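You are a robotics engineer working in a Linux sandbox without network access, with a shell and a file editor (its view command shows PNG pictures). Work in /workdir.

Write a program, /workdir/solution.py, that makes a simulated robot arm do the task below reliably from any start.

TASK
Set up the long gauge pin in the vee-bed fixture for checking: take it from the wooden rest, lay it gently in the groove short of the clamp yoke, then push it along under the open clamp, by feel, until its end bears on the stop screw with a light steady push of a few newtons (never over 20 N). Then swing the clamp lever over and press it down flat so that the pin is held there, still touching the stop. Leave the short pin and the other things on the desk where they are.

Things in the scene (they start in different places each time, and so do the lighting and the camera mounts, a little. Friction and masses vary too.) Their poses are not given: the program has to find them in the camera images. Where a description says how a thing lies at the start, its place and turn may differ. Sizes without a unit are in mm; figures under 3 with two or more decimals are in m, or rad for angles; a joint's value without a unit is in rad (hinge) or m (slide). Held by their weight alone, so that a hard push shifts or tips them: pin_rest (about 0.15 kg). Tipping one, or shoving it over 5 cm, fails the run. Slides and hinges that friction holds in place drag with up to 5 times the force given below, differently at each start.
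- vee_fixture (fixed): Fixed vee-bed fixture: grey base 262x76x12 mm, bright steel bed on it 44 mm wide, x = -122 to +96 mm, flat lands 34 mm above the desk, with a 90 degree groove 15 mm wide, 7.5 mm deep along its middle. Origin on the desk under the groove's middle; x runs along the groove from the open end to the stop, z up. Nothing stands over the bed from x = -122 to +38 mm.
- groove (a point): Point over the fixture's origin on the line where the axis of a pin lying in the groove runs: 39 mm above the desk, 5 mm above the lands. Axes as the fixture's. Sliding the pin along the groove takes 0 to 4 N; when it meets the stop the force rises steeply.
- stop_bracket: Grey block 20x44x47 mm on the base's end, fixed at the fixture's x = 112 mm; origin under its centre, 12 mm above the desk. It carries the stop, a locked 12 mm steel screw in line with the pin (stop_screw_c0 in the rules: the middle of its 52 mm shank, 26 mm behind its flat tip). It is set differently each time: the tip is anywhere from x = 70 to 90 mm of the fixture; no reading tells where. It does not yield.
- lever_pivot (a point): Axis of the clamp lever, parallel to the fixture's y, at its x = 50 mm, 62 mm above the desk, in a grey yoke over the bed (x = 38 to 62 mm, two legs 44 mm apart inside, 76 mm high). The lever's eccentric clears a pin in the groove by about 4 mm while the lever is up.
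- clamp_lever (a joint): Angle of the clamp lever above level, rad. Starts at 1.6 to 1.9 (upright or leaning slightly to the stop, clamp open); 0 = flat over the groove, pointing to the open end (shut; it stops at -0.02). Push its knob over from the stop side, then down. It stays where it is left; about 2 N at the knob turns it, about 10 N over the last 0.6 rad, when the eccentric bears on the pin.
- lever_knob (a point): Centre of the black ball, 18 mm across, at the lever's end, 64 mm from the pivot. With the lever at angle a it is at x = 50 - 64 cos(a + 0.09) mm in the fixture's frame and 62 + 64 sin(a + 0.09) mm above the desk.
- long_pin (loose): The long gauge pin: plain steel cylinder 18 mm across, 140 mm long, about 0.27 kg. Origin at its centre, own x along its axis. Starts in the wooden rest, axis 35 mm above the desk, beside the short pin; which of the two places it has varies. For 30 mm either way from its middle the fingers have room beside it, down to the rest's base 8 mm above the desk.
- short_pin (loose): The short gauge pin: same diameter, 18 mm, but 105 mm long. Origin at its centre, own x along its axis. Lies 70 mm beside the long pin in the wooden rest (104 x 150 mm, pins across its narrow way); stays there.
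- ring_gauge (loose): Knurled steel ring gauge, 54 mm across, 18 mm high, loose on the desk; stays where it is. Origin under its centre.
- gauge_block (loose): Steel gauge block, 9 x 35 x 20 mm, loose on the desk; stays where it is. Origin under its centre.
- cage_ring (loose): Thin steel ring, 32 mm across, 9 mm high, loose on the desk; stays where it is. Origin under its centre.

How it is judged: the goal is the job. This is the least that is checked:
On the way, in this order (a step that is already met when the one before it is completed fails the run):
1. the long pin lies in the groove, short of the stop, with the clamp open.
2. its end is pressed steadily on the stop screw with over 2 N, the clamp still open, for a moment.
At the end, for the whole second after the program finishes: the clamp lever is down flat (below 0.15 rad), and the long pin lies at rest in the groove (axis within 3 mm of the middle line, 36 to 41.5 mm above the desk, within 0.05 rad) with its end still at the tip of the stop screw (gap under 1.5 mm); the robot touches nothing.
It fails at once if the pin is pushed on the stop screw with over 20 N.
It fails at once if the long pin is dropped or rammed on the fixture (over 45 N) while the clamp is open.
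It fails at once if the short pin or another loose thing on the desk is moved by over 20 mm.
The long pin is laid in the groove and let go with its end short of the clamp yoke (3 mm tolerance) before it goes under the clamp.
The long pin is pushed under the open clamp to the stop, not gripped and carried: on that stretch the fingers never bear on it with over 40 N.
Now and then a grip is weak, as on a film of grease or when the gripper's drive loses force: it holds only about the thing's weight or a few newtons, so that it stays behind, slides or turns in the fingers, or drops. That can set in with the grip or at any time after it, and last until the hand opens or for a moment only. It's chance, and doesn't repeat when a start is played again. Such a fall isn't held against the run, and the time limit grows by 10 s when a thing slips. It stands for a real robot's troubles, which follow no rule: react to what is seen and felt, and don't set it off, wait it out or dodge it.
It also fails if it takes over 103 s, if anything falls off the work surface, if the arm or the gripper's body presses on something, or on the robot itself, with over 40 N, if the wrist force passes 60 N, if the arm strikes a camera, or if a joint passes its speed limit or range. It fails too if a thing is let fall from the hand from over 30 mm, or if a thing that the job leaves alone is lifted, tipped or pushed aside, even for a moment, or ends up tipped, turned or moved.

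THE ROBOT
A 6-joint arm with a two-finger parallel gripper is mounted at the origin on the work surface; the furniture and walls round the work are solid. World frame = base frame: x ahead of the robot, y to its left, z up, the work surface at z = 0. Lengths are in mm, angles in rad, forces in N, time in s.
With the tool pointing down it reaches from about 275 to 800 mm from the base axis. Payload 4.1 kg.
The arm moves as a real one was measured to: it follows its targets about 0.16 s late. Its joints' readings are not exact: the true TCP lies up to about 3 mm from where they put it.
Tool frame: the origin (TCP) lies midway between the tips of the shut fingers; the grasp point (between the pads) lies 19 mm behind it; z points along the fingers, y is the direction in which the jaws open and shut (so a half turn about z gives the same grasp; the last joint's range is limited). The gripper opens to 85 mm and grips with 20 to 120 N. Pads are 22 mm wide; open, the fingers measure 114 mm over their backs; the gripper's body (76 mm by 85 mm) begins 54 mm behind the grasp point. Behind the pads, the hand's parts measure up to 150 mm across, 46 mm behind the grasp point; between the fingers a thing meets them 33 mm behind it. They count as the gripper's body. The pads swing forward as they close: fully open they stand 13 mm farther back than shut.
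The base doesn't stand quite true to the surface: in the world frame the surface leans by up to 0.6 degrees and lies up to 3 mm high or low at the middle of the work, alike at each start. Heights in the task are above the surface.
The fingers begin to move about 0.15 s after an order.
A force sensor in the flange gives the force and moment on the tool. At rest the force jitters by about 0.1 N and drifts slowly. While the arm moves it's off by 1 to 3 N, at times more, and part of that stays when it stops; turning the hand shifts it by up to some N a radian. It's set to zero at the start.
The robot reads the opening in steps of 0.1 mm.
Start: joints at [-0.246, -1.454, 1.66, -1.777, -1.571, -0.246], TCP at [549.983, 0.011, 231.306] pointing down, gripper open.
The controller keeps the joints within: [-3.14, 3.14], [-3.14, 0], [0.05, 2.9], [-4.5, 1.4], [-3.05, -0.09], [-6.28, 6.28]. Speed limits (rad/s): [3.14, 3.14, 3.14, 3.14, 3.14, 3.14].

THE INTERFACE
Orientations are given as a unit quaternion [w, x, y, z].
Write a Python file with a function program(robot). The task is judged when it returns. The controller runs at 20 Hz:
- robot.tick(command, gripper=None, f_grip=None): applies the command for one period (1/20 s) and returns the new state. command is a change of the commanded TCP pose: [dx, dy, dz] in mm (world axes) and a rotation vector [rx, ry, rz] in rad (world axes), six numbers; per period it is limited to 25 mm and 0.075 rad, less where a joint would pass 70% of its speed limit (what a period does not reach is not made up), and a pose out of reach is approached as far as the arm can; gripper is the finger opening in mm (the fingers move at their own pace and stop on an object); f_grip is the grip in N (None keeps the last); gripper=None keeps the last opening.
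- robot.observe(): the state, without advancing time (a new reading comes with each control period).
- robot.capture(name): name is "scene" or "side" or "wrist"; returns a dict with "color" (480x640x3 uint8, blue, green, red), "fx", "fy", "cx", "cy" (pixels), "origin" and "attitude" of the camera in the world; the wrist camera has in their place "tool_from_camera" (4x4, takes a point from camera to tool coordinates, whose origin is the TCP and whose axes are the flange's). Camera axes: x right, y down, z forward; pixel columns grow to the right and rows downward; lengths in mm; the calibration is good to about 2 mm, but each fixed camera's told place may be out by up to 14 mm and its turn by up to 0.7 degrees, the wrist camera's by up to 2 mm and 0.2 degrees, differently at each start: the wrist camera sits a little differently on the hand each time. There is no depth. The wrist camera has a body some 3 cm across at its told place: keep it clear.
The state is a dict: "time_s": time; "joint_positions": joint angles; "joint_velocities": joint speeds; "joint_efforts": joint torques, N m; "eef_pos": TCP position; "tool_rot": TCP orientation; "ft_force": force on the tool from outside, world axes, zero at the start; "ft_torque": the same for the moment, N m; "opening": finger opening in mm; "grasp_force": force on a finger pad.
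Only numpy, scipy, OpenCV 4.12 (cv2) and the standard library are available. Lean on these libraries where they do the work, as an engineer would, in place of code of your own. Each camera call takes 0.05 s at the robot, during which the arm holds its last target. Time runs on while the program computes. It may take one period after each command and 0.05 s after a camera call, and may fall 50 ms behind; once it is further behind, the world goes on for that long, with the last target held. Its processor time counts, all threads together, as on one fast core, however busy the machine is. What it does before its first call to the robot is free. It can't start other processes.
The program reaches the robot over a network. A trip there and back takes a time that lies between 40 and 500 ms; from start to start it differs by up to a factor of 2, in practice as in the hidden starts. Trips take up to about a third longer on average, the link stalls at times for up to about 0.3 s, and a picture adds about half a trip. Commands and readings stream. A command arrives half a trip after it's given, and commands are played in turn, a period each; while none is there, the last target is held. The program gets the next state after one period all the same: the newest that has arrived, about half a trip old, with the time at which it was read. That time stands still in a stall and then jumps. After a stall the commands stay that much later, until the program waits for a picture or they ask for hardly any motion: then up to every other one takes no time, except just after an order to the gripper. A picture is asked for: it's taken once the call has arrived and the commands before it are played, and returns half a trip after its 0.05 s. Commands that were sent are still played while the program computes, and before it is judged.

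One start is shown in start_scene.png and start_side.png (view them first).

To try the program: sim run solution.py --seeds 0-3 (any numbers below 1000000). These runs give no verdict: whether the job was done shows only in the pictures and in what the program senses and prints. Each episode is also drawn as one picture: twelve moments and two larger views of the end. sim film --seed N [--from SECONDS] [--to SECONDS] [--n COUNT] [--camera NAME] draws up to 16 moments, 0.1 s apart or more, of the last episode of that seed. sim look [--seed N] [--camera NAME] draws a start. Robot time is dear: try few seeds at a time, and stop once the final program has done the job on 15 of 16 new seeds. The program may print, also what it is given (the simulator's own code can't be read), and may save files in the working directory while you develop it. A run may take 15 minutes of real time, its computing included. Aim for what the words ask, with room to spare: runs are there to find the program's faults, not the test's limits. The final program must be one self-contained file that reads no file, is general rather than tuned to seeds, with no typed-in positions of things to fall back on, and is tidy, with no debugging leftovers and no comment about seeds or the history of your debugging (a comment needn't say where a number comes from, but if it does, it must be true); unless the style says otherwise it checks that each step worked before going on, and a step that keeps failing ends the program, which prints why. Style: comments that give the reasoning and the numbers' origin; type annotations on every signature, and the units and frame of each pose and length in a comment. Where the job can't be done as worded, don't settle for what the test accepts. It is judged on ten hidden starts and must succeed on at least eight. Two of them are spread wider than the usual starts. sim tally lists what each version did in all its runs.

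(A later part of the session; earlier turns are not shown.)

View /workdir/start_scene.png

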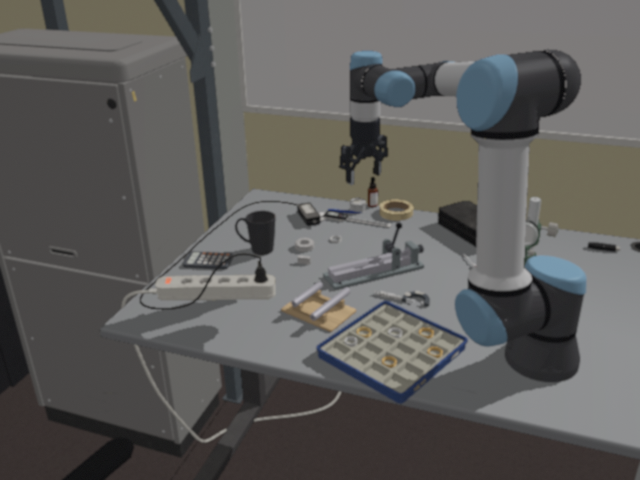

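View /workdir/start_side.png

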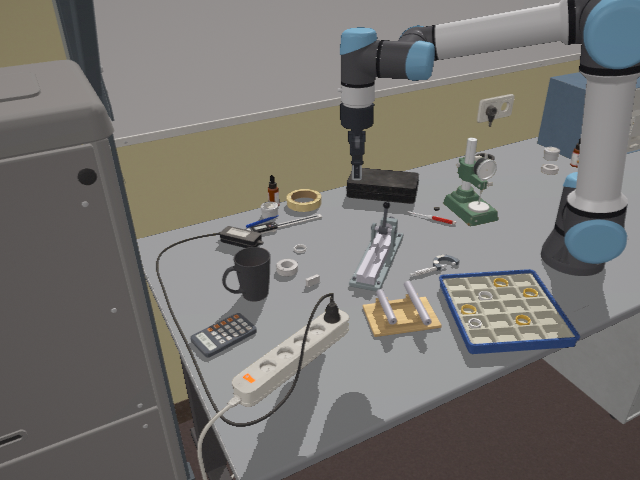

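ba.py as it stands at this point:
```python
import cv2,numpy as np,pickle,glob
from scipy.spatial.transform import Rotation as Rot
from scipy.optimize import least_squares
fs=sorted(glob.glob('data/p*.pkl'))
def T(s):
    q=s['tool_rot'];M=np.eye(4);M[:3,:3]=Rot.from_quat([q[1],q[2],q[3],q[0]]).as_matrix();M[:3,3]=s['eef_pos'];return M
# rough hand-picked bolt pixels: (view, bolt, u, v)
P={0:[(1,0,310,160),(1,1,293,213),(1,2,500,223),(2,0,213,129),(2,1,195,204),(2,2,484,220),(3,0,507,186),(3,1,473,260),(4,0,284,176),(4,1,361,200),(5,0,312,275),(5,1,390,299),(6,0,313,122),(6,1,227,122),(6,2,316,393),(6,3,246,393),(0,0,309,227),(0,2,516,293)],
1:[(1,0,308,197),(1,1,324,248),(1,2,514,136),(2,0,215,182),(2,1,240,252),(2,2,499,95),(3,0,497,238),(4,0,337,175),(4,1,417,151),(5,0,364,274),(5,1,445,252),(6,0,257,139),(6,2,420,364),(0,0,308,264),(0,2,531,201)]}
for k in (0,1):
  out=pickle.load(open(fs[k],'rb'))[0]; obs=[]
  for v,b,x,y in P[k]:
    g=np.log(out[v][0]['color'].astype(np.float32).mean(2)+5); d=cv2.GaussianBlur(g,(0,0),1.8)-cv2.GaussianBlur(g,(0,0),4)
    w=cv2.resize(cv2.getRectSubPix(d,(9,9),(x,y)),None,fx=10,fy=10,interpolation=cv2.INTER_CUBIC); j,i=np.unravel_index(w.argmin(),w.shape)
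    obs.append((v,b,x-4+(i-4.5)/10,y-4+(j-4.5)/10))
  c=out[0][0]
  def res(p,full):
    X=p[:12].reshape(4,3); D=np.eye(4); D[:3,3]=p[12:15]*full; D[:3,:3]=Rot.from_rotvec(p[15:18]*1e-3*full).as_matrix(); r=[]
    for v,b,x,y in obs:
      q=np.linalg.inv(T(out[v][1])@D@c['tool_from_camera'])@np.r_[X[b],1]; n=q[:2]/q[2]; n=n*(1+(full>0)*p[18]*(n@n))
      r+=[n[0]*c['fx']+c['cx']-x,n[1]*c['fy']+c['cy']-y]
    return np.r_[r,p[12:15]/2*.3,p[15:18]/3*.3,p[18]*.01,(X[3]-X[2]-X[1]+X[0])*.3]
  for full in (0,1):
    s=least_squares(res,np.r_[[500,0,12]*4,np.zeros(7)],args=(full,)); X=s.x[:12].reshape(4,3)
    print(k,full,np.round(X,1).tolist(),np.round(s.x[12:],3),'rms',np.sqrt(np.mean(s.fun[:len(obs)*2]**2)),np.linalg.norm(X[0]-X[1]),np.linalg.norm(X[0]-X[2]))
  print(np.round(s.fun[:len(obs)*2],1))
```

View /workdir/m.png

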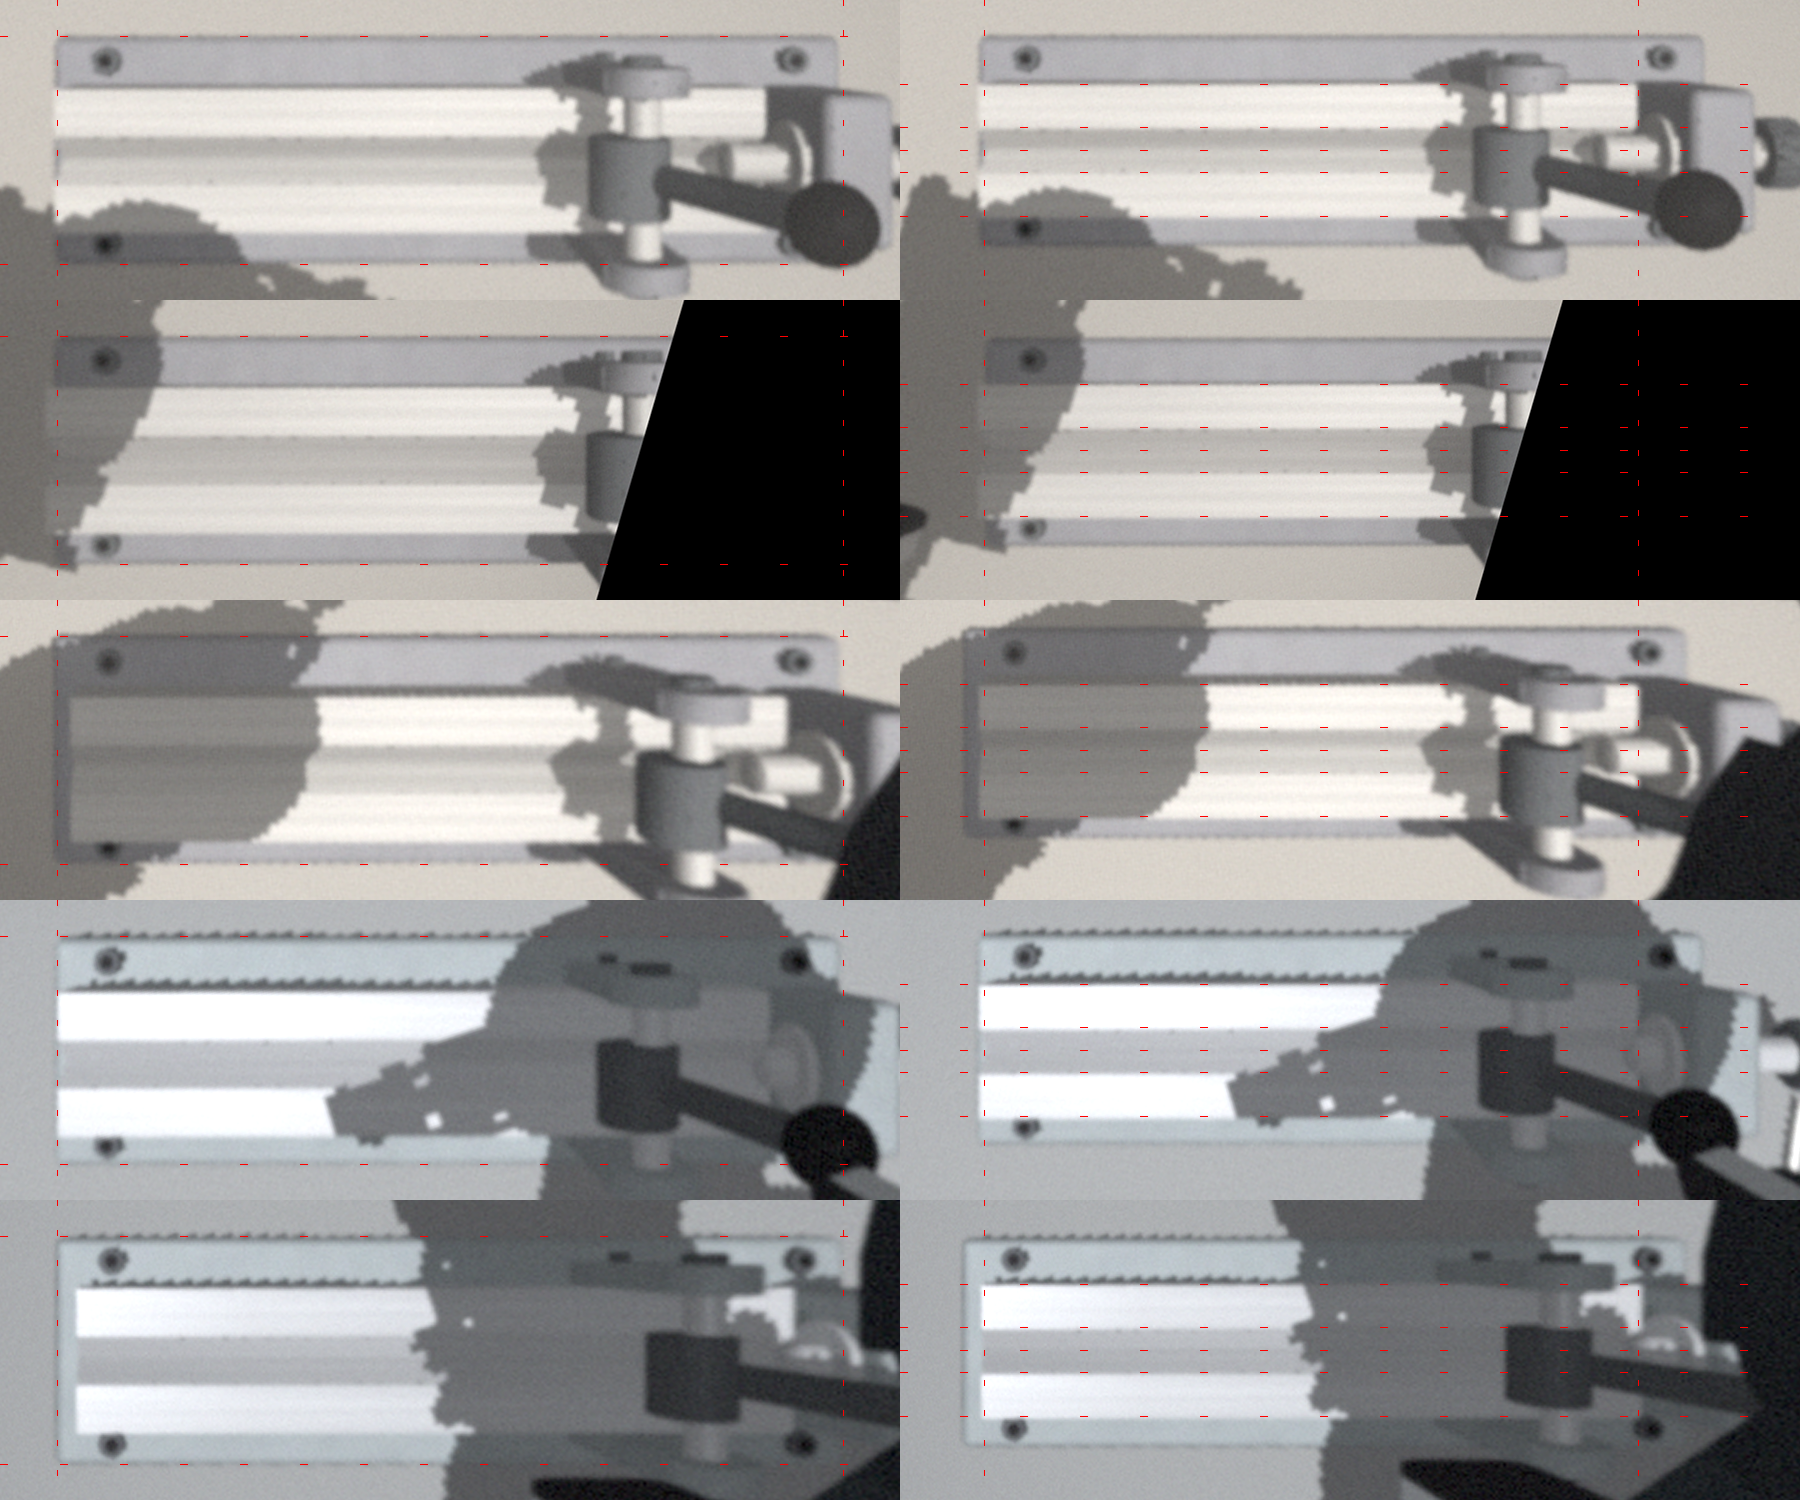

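```bash
cd /workdir; cat > vis.py <<'E'
from __future__ import annotations

from dataclasses import dataclass
from typing import Any, Callable

import cv2
import numpy as np
from scipy.optimize import least_squares
from scipy.spatial.transform import Rotation

Array = np.ndarray
State = dict[str, Any]

# ---- Sizes from the task text (mm; fixture frame: x to the stop, z up from the desk) ----
PIN_RADIUS = 9.0
LONG_PIN, SHORT_PIN = 140.0, 105.0
REST_AXIS_Z, REST_SLOT_Y, REST_SIZE = 35.0, 35.0, (104.0, 150.0)
GROOVE_AXIS_Z, LAND_Z, BASE_Z = 39.0, 34.0, 12.0
BED_START_X, YOKE_X = -122.0, 38.0
STOP_X_MIN, STOP_X_MAX = 70.0, 90.0
PIVOT_X, PIVOT_Z = 50.0, 62.0
KNOB_ARM, KNOB_LEAD, KNOB_RADIUS = 64.0, 0.09, 9.0

# Sockets of the four base bolts (mm, fixture frame), triangulated from wrist pictures.
BOLTS = np.array([[x, y, 17.0] for x in (-113.0, 113.0) for y in (-30.0, 30.0)])
# Outline of the open hand in the wrist picture (pixels), with room for the mount's play.
HAND_OUTLINE = np.array([[0, 400], [50, 355], [140, 340], [190, 290], [240, 290], [240, 375], [265, 400],
                         [425, 400], [437, 375], [437, 290], [487, 290], [540, 340], [640, 360],
                         [640, 480], [0, 480]], np.int32)


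class StepFailed(Exception):
    """A step could not be done; the message says why."""


def pose(position: Array, yaw: float, pitch: float = 0.0, roll: float = 0.0) -> Array:
    """4x4 pose from a position (mm) and z-y-x Euler angles (rad)."""
    matrix = np.eye(4)
    matrix[:3, :3] = Rotation.from_euler("ZYX", [yaw, pitch, roll]).as_matrix()
    matrix[:3, 3] = position
    return matrix


def apply(frame: Array, points: Any) -> Array:
    """Take points (..., 3; mm) from a frame to its parent."""
    return np.asarray(points, float) @ frame[:3, :3].T + frame[:3, 3]


def yaw_of(frame: Array) -> float:
    """Heading (rad) of a frame's x axis in its parent's x-y plane."""
    return float(np.arctan2(frame[1, 0], frame[0, 0]))


def unit(vectors: Array) -> Array:
    return vectors / np.maximum(np.linalg.norm(vectors, axis=-1, keepdims=True), 1e-9)


def sample(image: Array, pixels: Array) -> Array:
    """Bilinear read of an image at pixels (..., 2); zero outside it."""
    flat = pixels.reshape(-1, 2).astype(np.float32)
    count = len(flat)
    # cv2.remap takes at most 32767 entries a side, so the list is folded into rows.
    grid = np.vstack([flat, np.zeros((-count % 256, 2), np.float32)]).reshape(-1, 256, 2)
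    values = cv2.remap(image, grid, None, cv2.INTER_LINEAR)
    return values.reshape(-1, *image.shape[2:])[:count].reshape(pixels.shape[:-1] + image.shape[2:])


class View:
    """A wrist picture, its camera's pose (world, mm) and the maps that the searches read."""

    def __init__(self, shot: State, tool: Array, mount: Array) -> None:
        self.tool = tool
        self.camera = tool @ mount
        self.eye = self.camera[:3, 3]
        self.focal = np.array([shot["fx"], shot["fy"]])
        self.centre = np.array([shot["cx"], shot["cy"]])
        self.color = shot["color"]
        free = np.zeros(self.color.shape[:2], np.float32)
        free[4:-4, 4:-4] = 1.0
        self.free = cv2.fillPoly(free, [HAND_OUTLINE], 0.0)
        blue, green, red = cv2.split(cv2.GaussianBlur(self.color.astype(np.float32), (0, 0), 0.7))
        self.grey = (blue + green + red) / 3.0
        # A shadow scales all channels alike, so red-against-blue is blind to it.
        self.warmth = (red - blue) / (red + blue + 10.0)
        self.log = np.log(self.grey + 10.0)

    def project(self, points: Array) -> Array:
        """Pixels of world points (..., 3; mm)."""
        local = (points - self.eye) @ self.camera[:3, :3]
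        return local[..., :2] / np.maximum(local[..., 2:], 1.0) * self.focal + self.centre

    def on_plane(self, pixels: Array, height: float) -> Array:
        """World points (mm) where the pixels' rays meet the level plane z = height."""
        flat = (pixels - self.centre) / self.focal
        rays = np.concatenate([flat, np.ones_like(flat[..., :1])], -1) @ self.camera[:3, :3].T
        return self.eye + rays * (height - self.eye[2]) / rays[..., 2:]

    def scale(self, height: float) -> float:
        """Pixels per mm on the level plane z = height, below the camera."""
        return float(self.focal[0] / (self.eye[2] - height))

    def dark_spots(self) -> Array:
        """Map that peaks on round dark spots the size of a bolt's socket: the lesser curvature of
        the log picture, which is about zero along edges and lines."""
        sigma = 1.9 * self.scale(BOLTS[0, 2])
        smooth = cv2.GaussianBlur(self.log, (0, 0), sigma)
        xx, yy, xy = (cv2.Sobel(smooth, cv2.CV_32F, *order) / 4.0 for order in ((2, 0), (0, 2), (1, 1)))
        return np.maximum((xx + yy) / 2.0 - np.hypot((xx - yy) / 2.0, xy), 0.0) * sigma ** 2 * self.free


@dataclass
class Marks:
    """Features found in one view: each ties a model point to a line in the picture."""
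    index: Array    # which of the model's points
    pixel: Array    # where it was seen
    normal: Array   # direction in which that place is known
    weight: Array   # 0..1, by contrast


def edge_profiles(view: View, pieces: Array, offsets: Array) -> tuple[Array, Array, Array, Array, Array]:
    """Slopes across short edge pieces (..., 2 ends, 3; world mm) at offsets (pixels) to their left.

    Returns the relative slope of brightness and the slope of warmth (per pixel, averaged along each
    piece), the pieces' middles and normals in the picture, and whether each is in sight."""
    ends = view.project(pieces)
    along = ends[..., 1, :] - ends[..., 0, :]
    middle = ends.mean(-2)
    normal = unit(np.stack([along[..., 1], -along[..., 0]], -1))
    line = middle[..., None, :] + np.linspace(-0.45, 0.45, 7)[:, None] * along[..., None, :]
    steps = np.append(offsets - 0.75, offsets + 0.75)
    pixels = line[..., None, :, :] + steps[:, None, None] * normal[..., None, None, :]
    grey, warmth = sample(view.grey, pixels).mean(-1), sample(view.warmth, pixels).mean(-1)
    count = len(offsets)
    level = grey.mean(-1, keepdims=True) + 10.0
    seen = sample(view.free, ends).min(-1) > 0.99
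    return ((grey[..., count:] - grey[..., :count]) / level / 1.5,
            (warmth[..., count:] - warmth[..., :count]) / 1.5, middle, normal, seen)


def edge_strength(bright: Array, warm: Array, polarity: Array) -> Array:
    """Strength of an edge: polarity 1 wants the left side brighter, 0 takes any change."""
    return np.where(polarity > 0, np.maximum(bright, 0.0), np.hypot(bright, 2.0 * warm))


def saturate(strength: Array, half: float = 0.015) -> Array:
    """0..1, so that a faint edge in shade counts nearly as much as a hard one."""
    return strength ** 2 / (strength ** 2 + half ** 2)


def find_edges(view: View, pieces: Array, polarity: Array, reach: float) -> Marks:
    """The strongest edge within `reach` pixels of each piece (n, 2, 3; world mm)."""
    offsets = np.arange(-reach, reach + 0.01, 0.5)
    bright, warm, middle, normal, seen = edge_profiles(view, pieces, offsets)
    strength = edge_strength(bright, warm, polarity[:, None])
    # Where steel lies on wood the colour edge is the true one; brightness also has the shadows.
    coloured = (np.abs(warm).max(1) > 0.02) & (polarity == 0)
    strength[coloured] = 2.0 * np.abs(warm[coloured])
    inner = strength[:, 1:-1]
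    peaks = (inner >= strength[:, :-2]) & (inner > strength[:, 2:])
    best = np.argmax(peaks * inner * np.exp(-(offsets[1:-1] / reach) ** 2), 1)
    index = np.flatnonzero(seen & peaks.any(1))
    before, at, after = (strength[index, best[index] + k] for k in range(3))
    shift = offsets[best[index] + 1] + 0.25 * (before - after) / (before - 2.0 * at + after - 1e-9)
    return Marks(index, middle[index] + shift[:, None] * normal[index], normal[index], saturate(at))


def cut(start: Any, end: Any, count: int) -> Array:
    """A straight edge as `count` pieces (count, 2, 3)."""
    points = np.linspace(np.asarray(start, float), np.asarray(end, float), count + 1)
    return np.stack([points[:-1], points[1:]], 1)


def fit_pose(start: Array, spread: Array, views: list[View], points: Callable[[Array, View], Array],
             measure: Callable[[Array, View, float], Marks], reaches: tuple[float, ...]) -> tuple[Array, float, Array]:
    """Fit a pose (world, mm) to features in the views, measuring them anew within each reach (pixels).

    `spread` is the prior's deviation about `start` (x, y, z in mm; yaw, pitch, roll in rad).
    Returns the pose, the weight of the features that agree with it, and its deviations."""
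    def at(values: Array) -> Array:
        change = values * spread
        return start @ pose(change[:3], *change[3:])

    def misses(values: Array) -> Array:
        frame = at(values)
        return np.concatenate([((view.project(points(frame, view)[m.index]) - m.pixel) * m.normal).sum(1)
                               for view, m in zip(views, marks)])

    def residuals(values: Array) -> Array:
        miss = misses(values)
        # Cauchy loss on the features alone (0.4 pixel noise), a plain square on the prior.
        robust = np.sign(miss) * tolerance * np.sqrt(np.log1p((miss / tolerance) ** 2))
        return np.append(robust * np.sqrt(weight) / 0.4, values)

    values = np.zeros(6)
    for reach in reaches:
        marks = [measure(at(values), view, reach) for view in views]
        weight = np.concatenate([m.weight for m in marks])
        tolerance = reach / 4.0
        result = least_squares(residuals, values, method="lm", max_nfev=60, xtol=1e-3, ftol=1e-3)
        values = result.x
    deviation = np.sqrt(np.diag(np.linalg.inv(result.jac.T @ result.jac))) * spread
    return at(values), float(weight[np.abs(misses(values)) < 1.0].sum()), deviation


# ---- The fixture ----

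def fixture_edges() -> tuple[Array, Array]:
    """Edge pieces (mm, fixture frame) and their polarities; the bright lands lie to their left."""
    pieces, polarity = [], []
    for low, high in ((-22.0, -7.5), (7.5, 22.0)):
        lands = [cut([-120, low, LAND_Z], [24, low, LAND_Z], 9), cut([24, high, LAND_Z], [-120, high, LAND_Z], 9),
                 cut([BED_START_X, high - 2, LAND_Z], [BED_START_X, low + 2, LAND_Z], 1)]
        pieces += lands
        polarity += [1] * 19
    for side in (-38.0, 38.0):
        pieces.append(cut([-125, side, BASE_Z], [25, side, BASE_Z], 5))
        polarity += [0] * 5
    return np.concatenate(pieces), np.array(polarity)


FIXTURE_PIECES, FIXTURE_POLARITY = fixture_edges()


def knob_centre(angle: Any) -> Array:
    """Centre of the knob (mm, fixture frame) at lever angle(s) (rad)."""
    turn = np.asarray(angle) + KNOB_LEAD
    return np.stack([PIVOT_X - KNOB_ARM * np.cos(turn), 0.0 * turn, PIVOT_Z + KNOB_ARM * np.sin(turn)], -1)


def spread_over(frames: Array, points: Array) -> Array:
    """Model points (..., 3) in each of n poses: (n, ..., 3)."""
    flat = points.reshape(-1, 3) @ frames[:, :3, :3].transpose(0, 2, 1) + frames[:, None, :3, 3]
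    return flat.reshape(len(frames), *points.shape)


def search_fixture(views: list[View]) -> Array:
    """Rough fixture pose (world, mm), at any place and heading: every pair of dark spots that is
    spaced like two of the bolts is a guess, scored on the bolts, the bed's edges and the lever."""
    spot_maps = [view.dark_spots() for view in views]
    guesses = []
    for view, spots in zip(views, spot_maps):
        rows, columns = np.nonzero((spots == cv2.dilate(spots, np.ones((7, 7)))) & (spots > 0.015))
        strongest = np.argsort(-spots[rows, columns])[:70]
        found = view.on_plane(np.stack([columns, rows], 1)[strongest].astype(float), BOLTS[0, 2])
        gaps = found[None] - found[:, None]
        distances = np.linalg.norm(gaps, axis=-1)
        for first, second in ((0, 1), (0, 2), (1, 3), (0, 3), (1, 2)):
            span = BOLTS[second] - BOLTS[first]
            length = np.linalg.norm(span)
            i, j = np.nonzero(np.abs(distances - length) < 1.5 + 0.02 * length)
            frames = np.tile(np.eye(4), (len(i), 1, 1))
            yaws = np.arctan2(gaps[i, j, 1], gaps[i, j, 0]) - np.arctan2(span[1], span[0])
            frames[:, :2, :2] = np.stack([np.cos(yaws), -np.sin(yaws), np.sin(yaws), np.cos(yaws)], 1).reshape(-1, 2, 2)
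            frames[:, :3, 3] = (found[i] + found[j]) / 2.0 - frames[:, :3, :3] @ (BOLTS[first] + span / 2.0)
            guesses.append(frames)
    frames = np.concatenate(guesses)
    if len(frames) == 0:
        raise StepFailed("no bolts of the fixture are in sight")

    def best(scores: Array, count: int) -> Array:
        return np.argsort(-scores)[:count]

    # The knob and the eccentric are dark and tell the stop end from the open end.
    lever = np.vstack([knob_centre(np.linspace(1.6, 1.9, 4)), [[PIVOT_X, 0.0, PIVOT_Z + 8.0]]])
    score = np.zeros(len(frames))
    for view, spots in zip(views, spot_maps):
        wide = cv2.dilate(spots, np.ones((7, 7)))
        score += saturate(sample(wide, view.project(spread_over(frames, BOLTS))), 0.03).sum(1)
        shade = np.clip(np.median(view.log[:280]) - view.log, 0.0, 1.0) * view.free
        dark = sample(shade, view.project(spread_over(frames, lever)))
        score += dark[:, :-1].max(1) + dark[:, -1]
        bright, warm, _, _, seen = edge_profiles(view, spread_over(frames, FIXTURE_PIECES[:38:2]), np.array([-1.0, 1.0]))
        score += 6.0 * (seen * saturate(np.maximum(bright, 0).max(-1))).mean(1)
    fits = []
    for k in best(score, 3):
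        frame, support, _ = fit_fixture(frames[k], views, (5.0, 2.5))
        fits.append((support / 8.0 + score[k], frame))
    return max(fits, key=lambda fit: fit[0])[1]


def fit_fixture(start: Array, views: list[View], reaches: tuple[float, ...] = (5.0, 3.0, 2.0)) -> tuple[Array, float, Array]:
    """Refine the fixture's pose (world, mm) on its edges and bolts."""
    model = np.vstack([FIXTURE_PIECES.mean(1), BOLTS])
    spot_maps = {id(view): view.dark_spots() for view in views}

    def measure(frame: Array, view: View, reach: float) -> Marks:
        edges = find_edges(view, apply(frame, FIXTURE_PIECES), FIXTURE_POLARITY, reach)
        # The base's rim is rounded and lined by its own shadow, so it counts for little.
        edges.weight[FIXTURE_POLARITY[edges.index] == 0] *= 0.15
        steps = np.arange(-reach - 1.0, reach + 1.01, 0.5)
        window = view.project(apply(frame, BOLTS))[:, None] + np.stack(np.meshgrid(steps, steps), -1).reshape(-1, 2)
        spots = sample(spot_maps[id(view)], window)
        peak = spots.max(1)
        core = np.maximum(spots - 0.7 * peak[:, None], 0.0) + 1e-9
        pixel = (window * core[..., None]).sum(1) / core.sum(1)[:, None]
        weight = saturate(peak, 0.03)
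        index = len(FIXTURE_PIECES) + np.arange(4)
        return Marks(np.concatenate([edges.index, index, index]), np.vstack([edges.pixel, pixel, pixel]),
                     np.vstack([edges.normal, np.repeat(np.eye(2), 4, 0)]), np.concatenate([edges.weight, weight, weight]))

    # The desk leans by 0.6 degrees at most.
    return fit_pose(start, np.array([10.0, 10.0, 4.0, 0.1, 0.007, 0.007]), views,
                    lambda frame, view: apply(frame, model), measure, reaches)


# ---- The pins ----

SIDE_PIECES = 10


def pin_outline(centre: Array, axis: Array, length: float, eye: Array) -> Array:
    """Outline of pins (centre and axis: ..., 3; world mm) seen from `eye`, as edge pieces
    (..., 2 * SIDE_PIECES + 4, 2, 3): both sides, then two pieces on the rim of each end."""
    to_eye = eye - centre
    ahead = (to_eye * axis).sum(-1, keepdims=True)
    up = to_eye - ahead * axis
    sine = PIN_RADIUS / np.linalg.norm(up, axis=-1, keepdims=True)
    up = unit(up)
    left = np.cross(up, axis)
    stations = cut([-length / 2 + 3.0], [length / 2 - 3.0], SIDE_PIECES)
    centre, axis, up, left, sine, ahead = (v[..., None, None, :] for v in (centre, axis, up, left, sine, ahead))
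    parts = [centre + stations * axis + PIN_RADIUS * (sine * up + side * np.sqrt(1.0 - sine ** 2) * left)
             for side in (-1.0, 1.0)]
    turns = np.array([[-0.8, -0.05], [0.05, 0.8]])[..., None]
    for end in (-1.0, 1.0):
        # The outline is the rim's upper half, or its lower half where the end face shows.
        # The rims are chamfered by about 1 mm, which draws the upper one in.
        half = np.where(end * ahead > length / 2, -1.0, 1.0)
        parts.append(centre + end * (length / 2 - 0.3) * axis
                     + (PIN_RADIUS - 1.0) * (half * np.cos(turns) * up + np.sin(turns) * left))
    return np.concatenate(parts, -3)


def pin_evidence(views: list[View], centres: Array, axes: Array, length: float) -> Array:
    """How well the views show a pin at each guess (n, 3; world mm): about 0 to 2."""
    total, count = 0.0, 0.0
    for view in views:
        pieces = pin_outline(centres, axes, length, view.eye)
        bright, warm, _, _, seen = edge_profiles(view, pieces, np.array([-0.7, 0.7]))
        total = total + seen * saturate(np.hypot(bright, 2.0 * warm).max(-1), 0.02)
        count = count + seen
    mean = total / (count + 0.3)
    sides, ends = mean[:, :-4], mean[:, -4:]
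    return sides.mean(1) + np.sqrt(ends[:, :2].mean(1) * ends[:, 2:].mean(1))


def fit_pin(start: Array, views: list[View], spread: Array, length: float = LONG_PIN,
            reaches: tuple[float, ...] = (5.0, 3.0, 2.0)) -> tuple[Array, float, Array]:
    """Refine a pin's pose (world, mm; origin at its centre, x along it) on its outline."""
    def outline(frame: Array, view: View) -> Array:
        return pin_outline(frame[:3, 3], frame[:3, 0], length, view.eye)

    polarity = np.zeros(2 * SIDE_PIECES + 4)
    return fit_pose(start, spread, views, lambda frame, view: outline(frame, view).mean(1),
                    lambda frame, view, reach: find_edges(view, outline(frame, view), polarity, reach), reaches)


def search_rest(view: View, desk_z: float) -> Array:
    """Pose of the wooden rest (world, mm; x along the pins), from its colour and size."""
    wood = ((view.warmth - np.median(view.warmth[:280]) > 0.12) & (view.free > 0) & (view.grey > 30)).astype(np.uint8)
    # Closing by more than a pin's width joins the parts that the pins cut apart.
    size = int(30.0 * view.scale(REST_AXIS_Z)) | 1
    joined = cv2.morphologyEx(cv2.morphologyEx(wood, cv2.MORPH_OPEN, np.ones((3, 3))), cv2.MORPH_CLOSE,
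                              cv2.getStructuringElement(cv2.MORPH_ELLIPSE, (size, size)))
    candidates = []
    for contour in cv2.findContours(joined, cv2.RETR_EXTERNAL, cv2.CHAIN_APPROX_SIMPLE)[0]:
        outline = view.on_plane(contour[:, 0].astype(float), desk_z + 8.0)[:, :2].astype(np.float32)
        (x, y), (width, depth), degrees = cv2.minAreaRect(outline)
        if width > depth:
            width, depth, degrees = depth, width, degrees + 90.0
        hollow = 1.0 - cv2.contourArea(outline) / max(width * depth, 1.0)
        misfit = abs(width - REST_SIZE[0]) + abs(depth - REST_SIZE[1]) + 100.0 * hollow
        candidates.append((misfit, pose(np.array([x, y, desk_z]), np.radians(degrees))))
    if not candidates:
        return np.inf, None
    return min(candidates, key=lambda candidate: candidate[0])


def search_pins(rest: Array, views: list[View]) -> tuple[Array, float]:
    """Pose of the long pin in the rest (world, mm), and by how much its slot beats the other."""
    slides = np.arange(-20.0, 20.1, 1.0)
    scores, frames = np.zeros((2, 2)), []
    for slot, side in enumerate((-REST_SLOT_Y, REST_SLOT_Y)):
        # The sides of the pin's middle part come first: they are the same for both lengths.
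        line = fit_pin(rest @ pose(np.array([0.0, side, REST_AXIS_Z]), 0.0), views,
                       np.array([1e-3, 5.0, 2.0, 0.05, 1e-3, 1e-3]), 80.0, (8.0, 4.0, 2.0))[0]
        centres = line[:3, 3] + slides[:, None] * line[:3, 0]
        axes = np.tile(line[:3, 0], (len(slides), 1))
        long, short = (pin_evidence(views, centres, axes, length) for length in (LONG_PIN, SHORT_PIN))
        scores[slot] = long.max(), short.max()
        frames.append(line @ pose(np.array([slides[long.argmax()], 0.0, 0.0]), 0.0))
    lead = scores[0, 0] + scores[1, 1] - scores[1, 0] - scores[0, 1]
    return frames[0 if lead > 0 else 1], abs(lead)


# ---- The camera's mount ----

def fit_mount(shot: State, opening: float) -> tuple[Array, float]:
    """Camera pose in the tool frame (mm), shifted so that the open fingertips appear where they are."""
    told = np.asarray(shot["tool_from_camera"], float)
    view = View(shot, np.eye(4), told)
    view.free[:] = 1.0
    y, z = opening / 2.0 + TIP_OUT, -TIP_BACK
    # Each pad's tip shows its inner edge and its front edge, dark against the desk to their left.
    pieces = np.concatenate([cut([9, y, z], [-5, y, z], 2), cut([-5, -y, z], [9, -y, z], 2),
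                             cut([TIP_X, y + 5.5, z], [TIP_X, y + 1.5, z], 1), cut([TIP_X, -y - 1.5, z], [TIP_X, -y - 5.5, z], 1)])[:, ::-1]
    polarity = np.ones(len(pieces))
    shift, support, _ = fit_pose(np.eye(4), np.array([2.0, 2.0, 2.0, 1e-5, 1e-5, 1e-5]), [view],
                                 lambda frame, _: apply(frame, pieces.mean(1)),
                                 lambda frame, seen, reach: find_edges(seen, apply(frame, pieces), polarity, reach), (9.0, 4.0, 2.5))
    return np.linalg.inv(shift) @ told, support
TIP_OUT,TIP_BACK,TIP_X=0.0,13.0,11.0
E
cat > t1.py <<'E'
from vis import *
import pickle,glob,time,sys
out=pickle.load(open(sorted(glob.glob('data/p*.pkl'))[0],'rb'))[0]
c0,s0=out[0]
def T(s):
    q=s['tool_rot'];M=np.eye(4);M[:3,:3]=Rotation.from_quat([q[1],q[2],q[3],q[0]]).as_matrix();M[:3,3]=s['eef_pos'];return M
def draw(im,v,pieces,col):
    for a,b in v.project(pieces): cv2.line(im,tuple((a*16).astype(int)),tuple((b*16).astype(int)),col,1,cv2.LINE_AA,4)
if __name__=='__main__':
  ims=[];sh=[]
  for k in range(36):
    c=dict(c0,color=cv2.imread(f'looks/w{k}.png')); t=time.time()
    m,sup=fit_mount(c,85.4); d=m[:3,3]-c['tool_from_camera'][:3,3]; sh.append(d)
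    v=View(c,T(s0),m); im=c['color'].copy(); t1=time.time()
    F=search_fixture([v]); t2=time.time(); F,fs,dev=fit_fixture(F,[v]); draw(im,v,apply(F,FIXTURE_PIECES),(0,0,255))
    mis,rest=search_rest(v,3); P,lead=search_pins(rest,[v]); draw(im,v,pin_outline(P[:3,3],P[:3,0],140,v.eye),(255,0,0))
    print(k,np.round(d,2),round(sup,1),'F',np.round(F[:3,3],1),round(np.degrees(yaw_of(F))),round(fs),'rest',np.round(rest[:2,3]),round(mis),round(lead,2),np.round((np.linalg.inv(rest)@P)[:3,3],1),np.round([t1-t,t2-t1,time.time()-t2],2))
    ims.append(cv2.resize(im[:400],(480,300),interpolation=cv2.INTER_AREA))
  print(np.mean(sh,0),np.std(sh,0))
  cv2.imwrite('m.png',np.vstack([np.hstack(ims[i:i+4]) for i in range(0,20,4)]))
  cv2.imwrite('m2.png',np.vstack([np.hstack(ims[i:i+4]) for i in range(20,36,4)]))
E
python3 t1.py
```

```text
0 [ 2.39 -0.46  1.24] 6.0 F [471.6 -77.7   3.4] -108 34 rest [477. 233.] 25 0.65 [-6.  35.  37.5] [0.48 0.54 0.2 ]
1 [1.92 1.43 1.07] 6.0 F [498.8 -97.2   4.8] -74 40 rest [566. 174.] 7 0.57 [  1.  -33.7  33. ] [0.32 0.33 0.15]
2 [ 2.46 -0.23  0.74] 6.0 F [458.  -95.9   4.9] -105 38 rest [533. 137.] 8 0.91 [ 0.  36.4 33.3] [0.02 0.16 0.11]
3 [1.28 0.05 1.72] 6.0 F [474.8 -82.8   3. ] -87 27 rest [573. 157.] 7 0.81 [ 1.  35.7 34.5] [0.02 0.17 0.1 ]
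4 [ 0.71  0.06 -0.71] 6.0 F [600.5 -94.5   2.6] -106 43 rest [447. 317.] 35 0.01 [-16.  -34.2  36. ] [0.02 0.08 0.1 ]
5 [-0.38 -0.43  0.17] 6.0 F [606.8 -23.2   4.4] -98 44 rest [468. 160.] 29 0.39 [-10.  -31.9  33.2] [0.03 0.18 0.12]
6 [ 1.11 -0.52  2.44] 6.0 F [590.6  -4.2   1.6] -93 44 rest [470. 255.] 49 0.62 [ 0.  36.8 33.5] [0.03 0.24 0.13]
7 [1.1  0.62 1.47] 6.0 F [ 577.  -106.3    2. ] -100 44 rest [473. 192.] 39 0.21 [ -4.  -29.4  33. ] [0.02 0.08 0.16]
8 [1.69 0.75 1.39] 6.0 F [ 568.9 -140.3    4.4] -104 45 rest [523. 156.] 8 0.52 [17.  36.8 34.4] [0.03 0.08 0.13]
9 [ 1.05 -0.75  1.29] 6.0 F [550.6 -46.8   5. ] -80 41 rest [447. 313.] 46 0.05 [ -8.  -31.1  25.5] [0.02 0.2  0.09]
10 [2.32 1.33 0.03] 6.0 F [ 578.4 -124.3    3.5] -103 45 rest [516. 181.] 17 0.86 [  1.  -34.9  34.7] [0.03 0.09 0.14]
11 [ 2.66 -0.51  0.35] 6.0 F [ 596.4 -106.8    4.8] -108 40 rest [475. 257.] 16 0.43 [-16.  -33.9  36. ] [0.02 0.08 0.1 ]
12 [0.42 0.22 2.22] 6.0 F [490.5 -95.3   4.5] -102 36 rest [595. 127.] 4 1.06 [ -5.  -34.7  33.3] [0.02 0.09 0.12]
13 [ 1.21 -0.96  1.72] 6.0 F [592.  -72.1   4.4] -99 40 rest [478. 299.] 24 0.02 [ 2.  34.4 39. ] [0.02 0.1  0.11]
14 [ 2.01 -0.39  1.06] 6.0 F [604.4 -27.6   4.6] -77 40 rest [468. 237.] 37 0.16 [ -3.  -28.8  32.9] [0.02 0.09 0.14]
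15 [0.77 1.86 1.95] 6.0 F [ 584.7 -141.2    3.6] -107 44 rest [545. 107.] 5 0.59 [  1.  -34.   32.3] [0.02 0.07 0.09]
16 [2.17 0.4  1.83] 6.0 F [ 574.3 -143.7    1.8] -96 45 rest [539. 101.] 4 1.06 [  9.  -33.9  31.6] [0.02 0.07 0.1 ]
17 [-0.15  0.37  2.26] 6.0 F [ 489.8 -130.9    4.1] -95 37 rest [577. 107.] 3 0.97 [ -2.  -34.2  32. ] [0.03 0.08 0.11]
18 [ 2.39 -0.21  2.2 ] 6.0 F [ 566.9 -137.4    5.7] -94 42 rest [627. 117.] 5 1.01 [ 4.  34.8 35.7] [0.02 0.07 0.11]
19 [1.73 1.02 0.83] 6.0 F [ 567.4 -146.7    4.4] -107 44 rest [488. 147.] 25 0.46 [  4.  -32.3  32.4] [0.02 0.08 0.12]
20 [ 1.07 -0.04  1.54] 6.0 F [ 538.2 -145.1    4.3] -89 36 rest [538. 108.] 7 1.07 [ 3.  35.6 35.4] [0.03 0.1  0.12]
21 [ 0.5  -0.01  1.49] 6.0 F [ 467.9 -101.2    4.4] -78 38 rest [453. 299.] 18 0.02 [-7.  38.1 33.6] [0.03 0.09 0.13]
22 [-1.82 -0.17  0.43] 5.0 F [ 439.6 -111.7    3.9] -90 32 rest [544. 135.] 5 0.86 [ -1.  -34.2  33. ] [0.03 0.1  0.11]
23 [ 1.53 -0.12  2.55] 6.0 F [529.7 -95.1   4.6] -86 41 rest [646. 153.] 19 0.13 [  4.  -32.4  31.5] [0.03 0.08 0.15]
24 [-0.51  1.6   0.33] 6.0 F [613.3 -21.3   4.8] -90 45 rest [503. 236.] 13 0.53 [-12.   36.   35.8] [0.03 0.11 0.11]
25 [1.96 1.34 1.12] 6.0 F [ 569.2 -130.8    4.4] -95 37 rest [560. 112.] 6 1.04 [ 4.  36.7 32.7] [0.03 0.08 0.15]
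26 [-0.19  0.48  1.49] 4.9 F [471.4 -90.3   4.1] -107 40 rest [580. 123.] 4 1.0 [  6.  -34.7  33.1] [0.03 0.29 0.07]
27 [ 0.96 -1.13  0.34] 6.0 F [ 496.1 -104.7    5.5] -75 42 rest [580. 133.] 4 0.74 [  2.  -34.1  32.7] [0.02 0.1  0.13]
28 [0.24 0.9  0.18] 6.0 F [ 567.3 -132.2    4.9] -108 43 rest [577. 121.] 4 1.11 [  1.  -34.6  34.6] [0.02 0.06 0.07]
29 [ 2.16 -0.1   1.92] 6.0 F [ 569.8 -129.2    4.2] -99 43 rest [550. 139.] 5 1.08 [  9.  -34.3  33.8] [0.03 0.07 0.11]
30 [2.25 0.05 0.2 ] 6.0 F [635.3  -3.4   3.5] -91 43 rest [498. 181.] 19 0.53 [  6.  -34.8  36.1] [0.03 0.2  0.11]
31 [ 0.02 -1.41  1.16] 6.0 F [543.  -93.9   4.4] -91 42 rest [558. 158.] 4 0.64 [ -6.  -33.2  32.6] [0.02 0.08 0.11]
32 [0.94 0.31 1.88] 6.0 F [542.9 -74.6   4.1] -97 39 rest [532. 152.] 11 0.77 [-1.  35.4 34. ] [0.02 0.12 0.08]
33 [-0.64  0.    0.67] 6.0 F [ 488.9 -123.1    3. ] -106 39 rest [560. 109.] 4 0.8 [  2.  -34.8  33.7] [0.02 0.07 0.11]
34 [2.32 0.83 1.24] 6.0 F [ 538.1 -105.1    5.7] -88 41 rest [589. 130.] 4 1.05 [ -5.  -34.6  33.4] [0.03 0.09 0.12]
35 [ 2.35 -0.28 -0.3 ] 6.0 F [608.7   0.8   3. ] -74 41 rest [470. 217.] 55 0.05 [14.  35.1 34.7] [0.03 0.09 0.16]
[1.16621752 0.16441046 1.15305423] [1.07190866 0.76105732 0.80206011]
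```

View /workdir/m.png

View /workdir/m2.png

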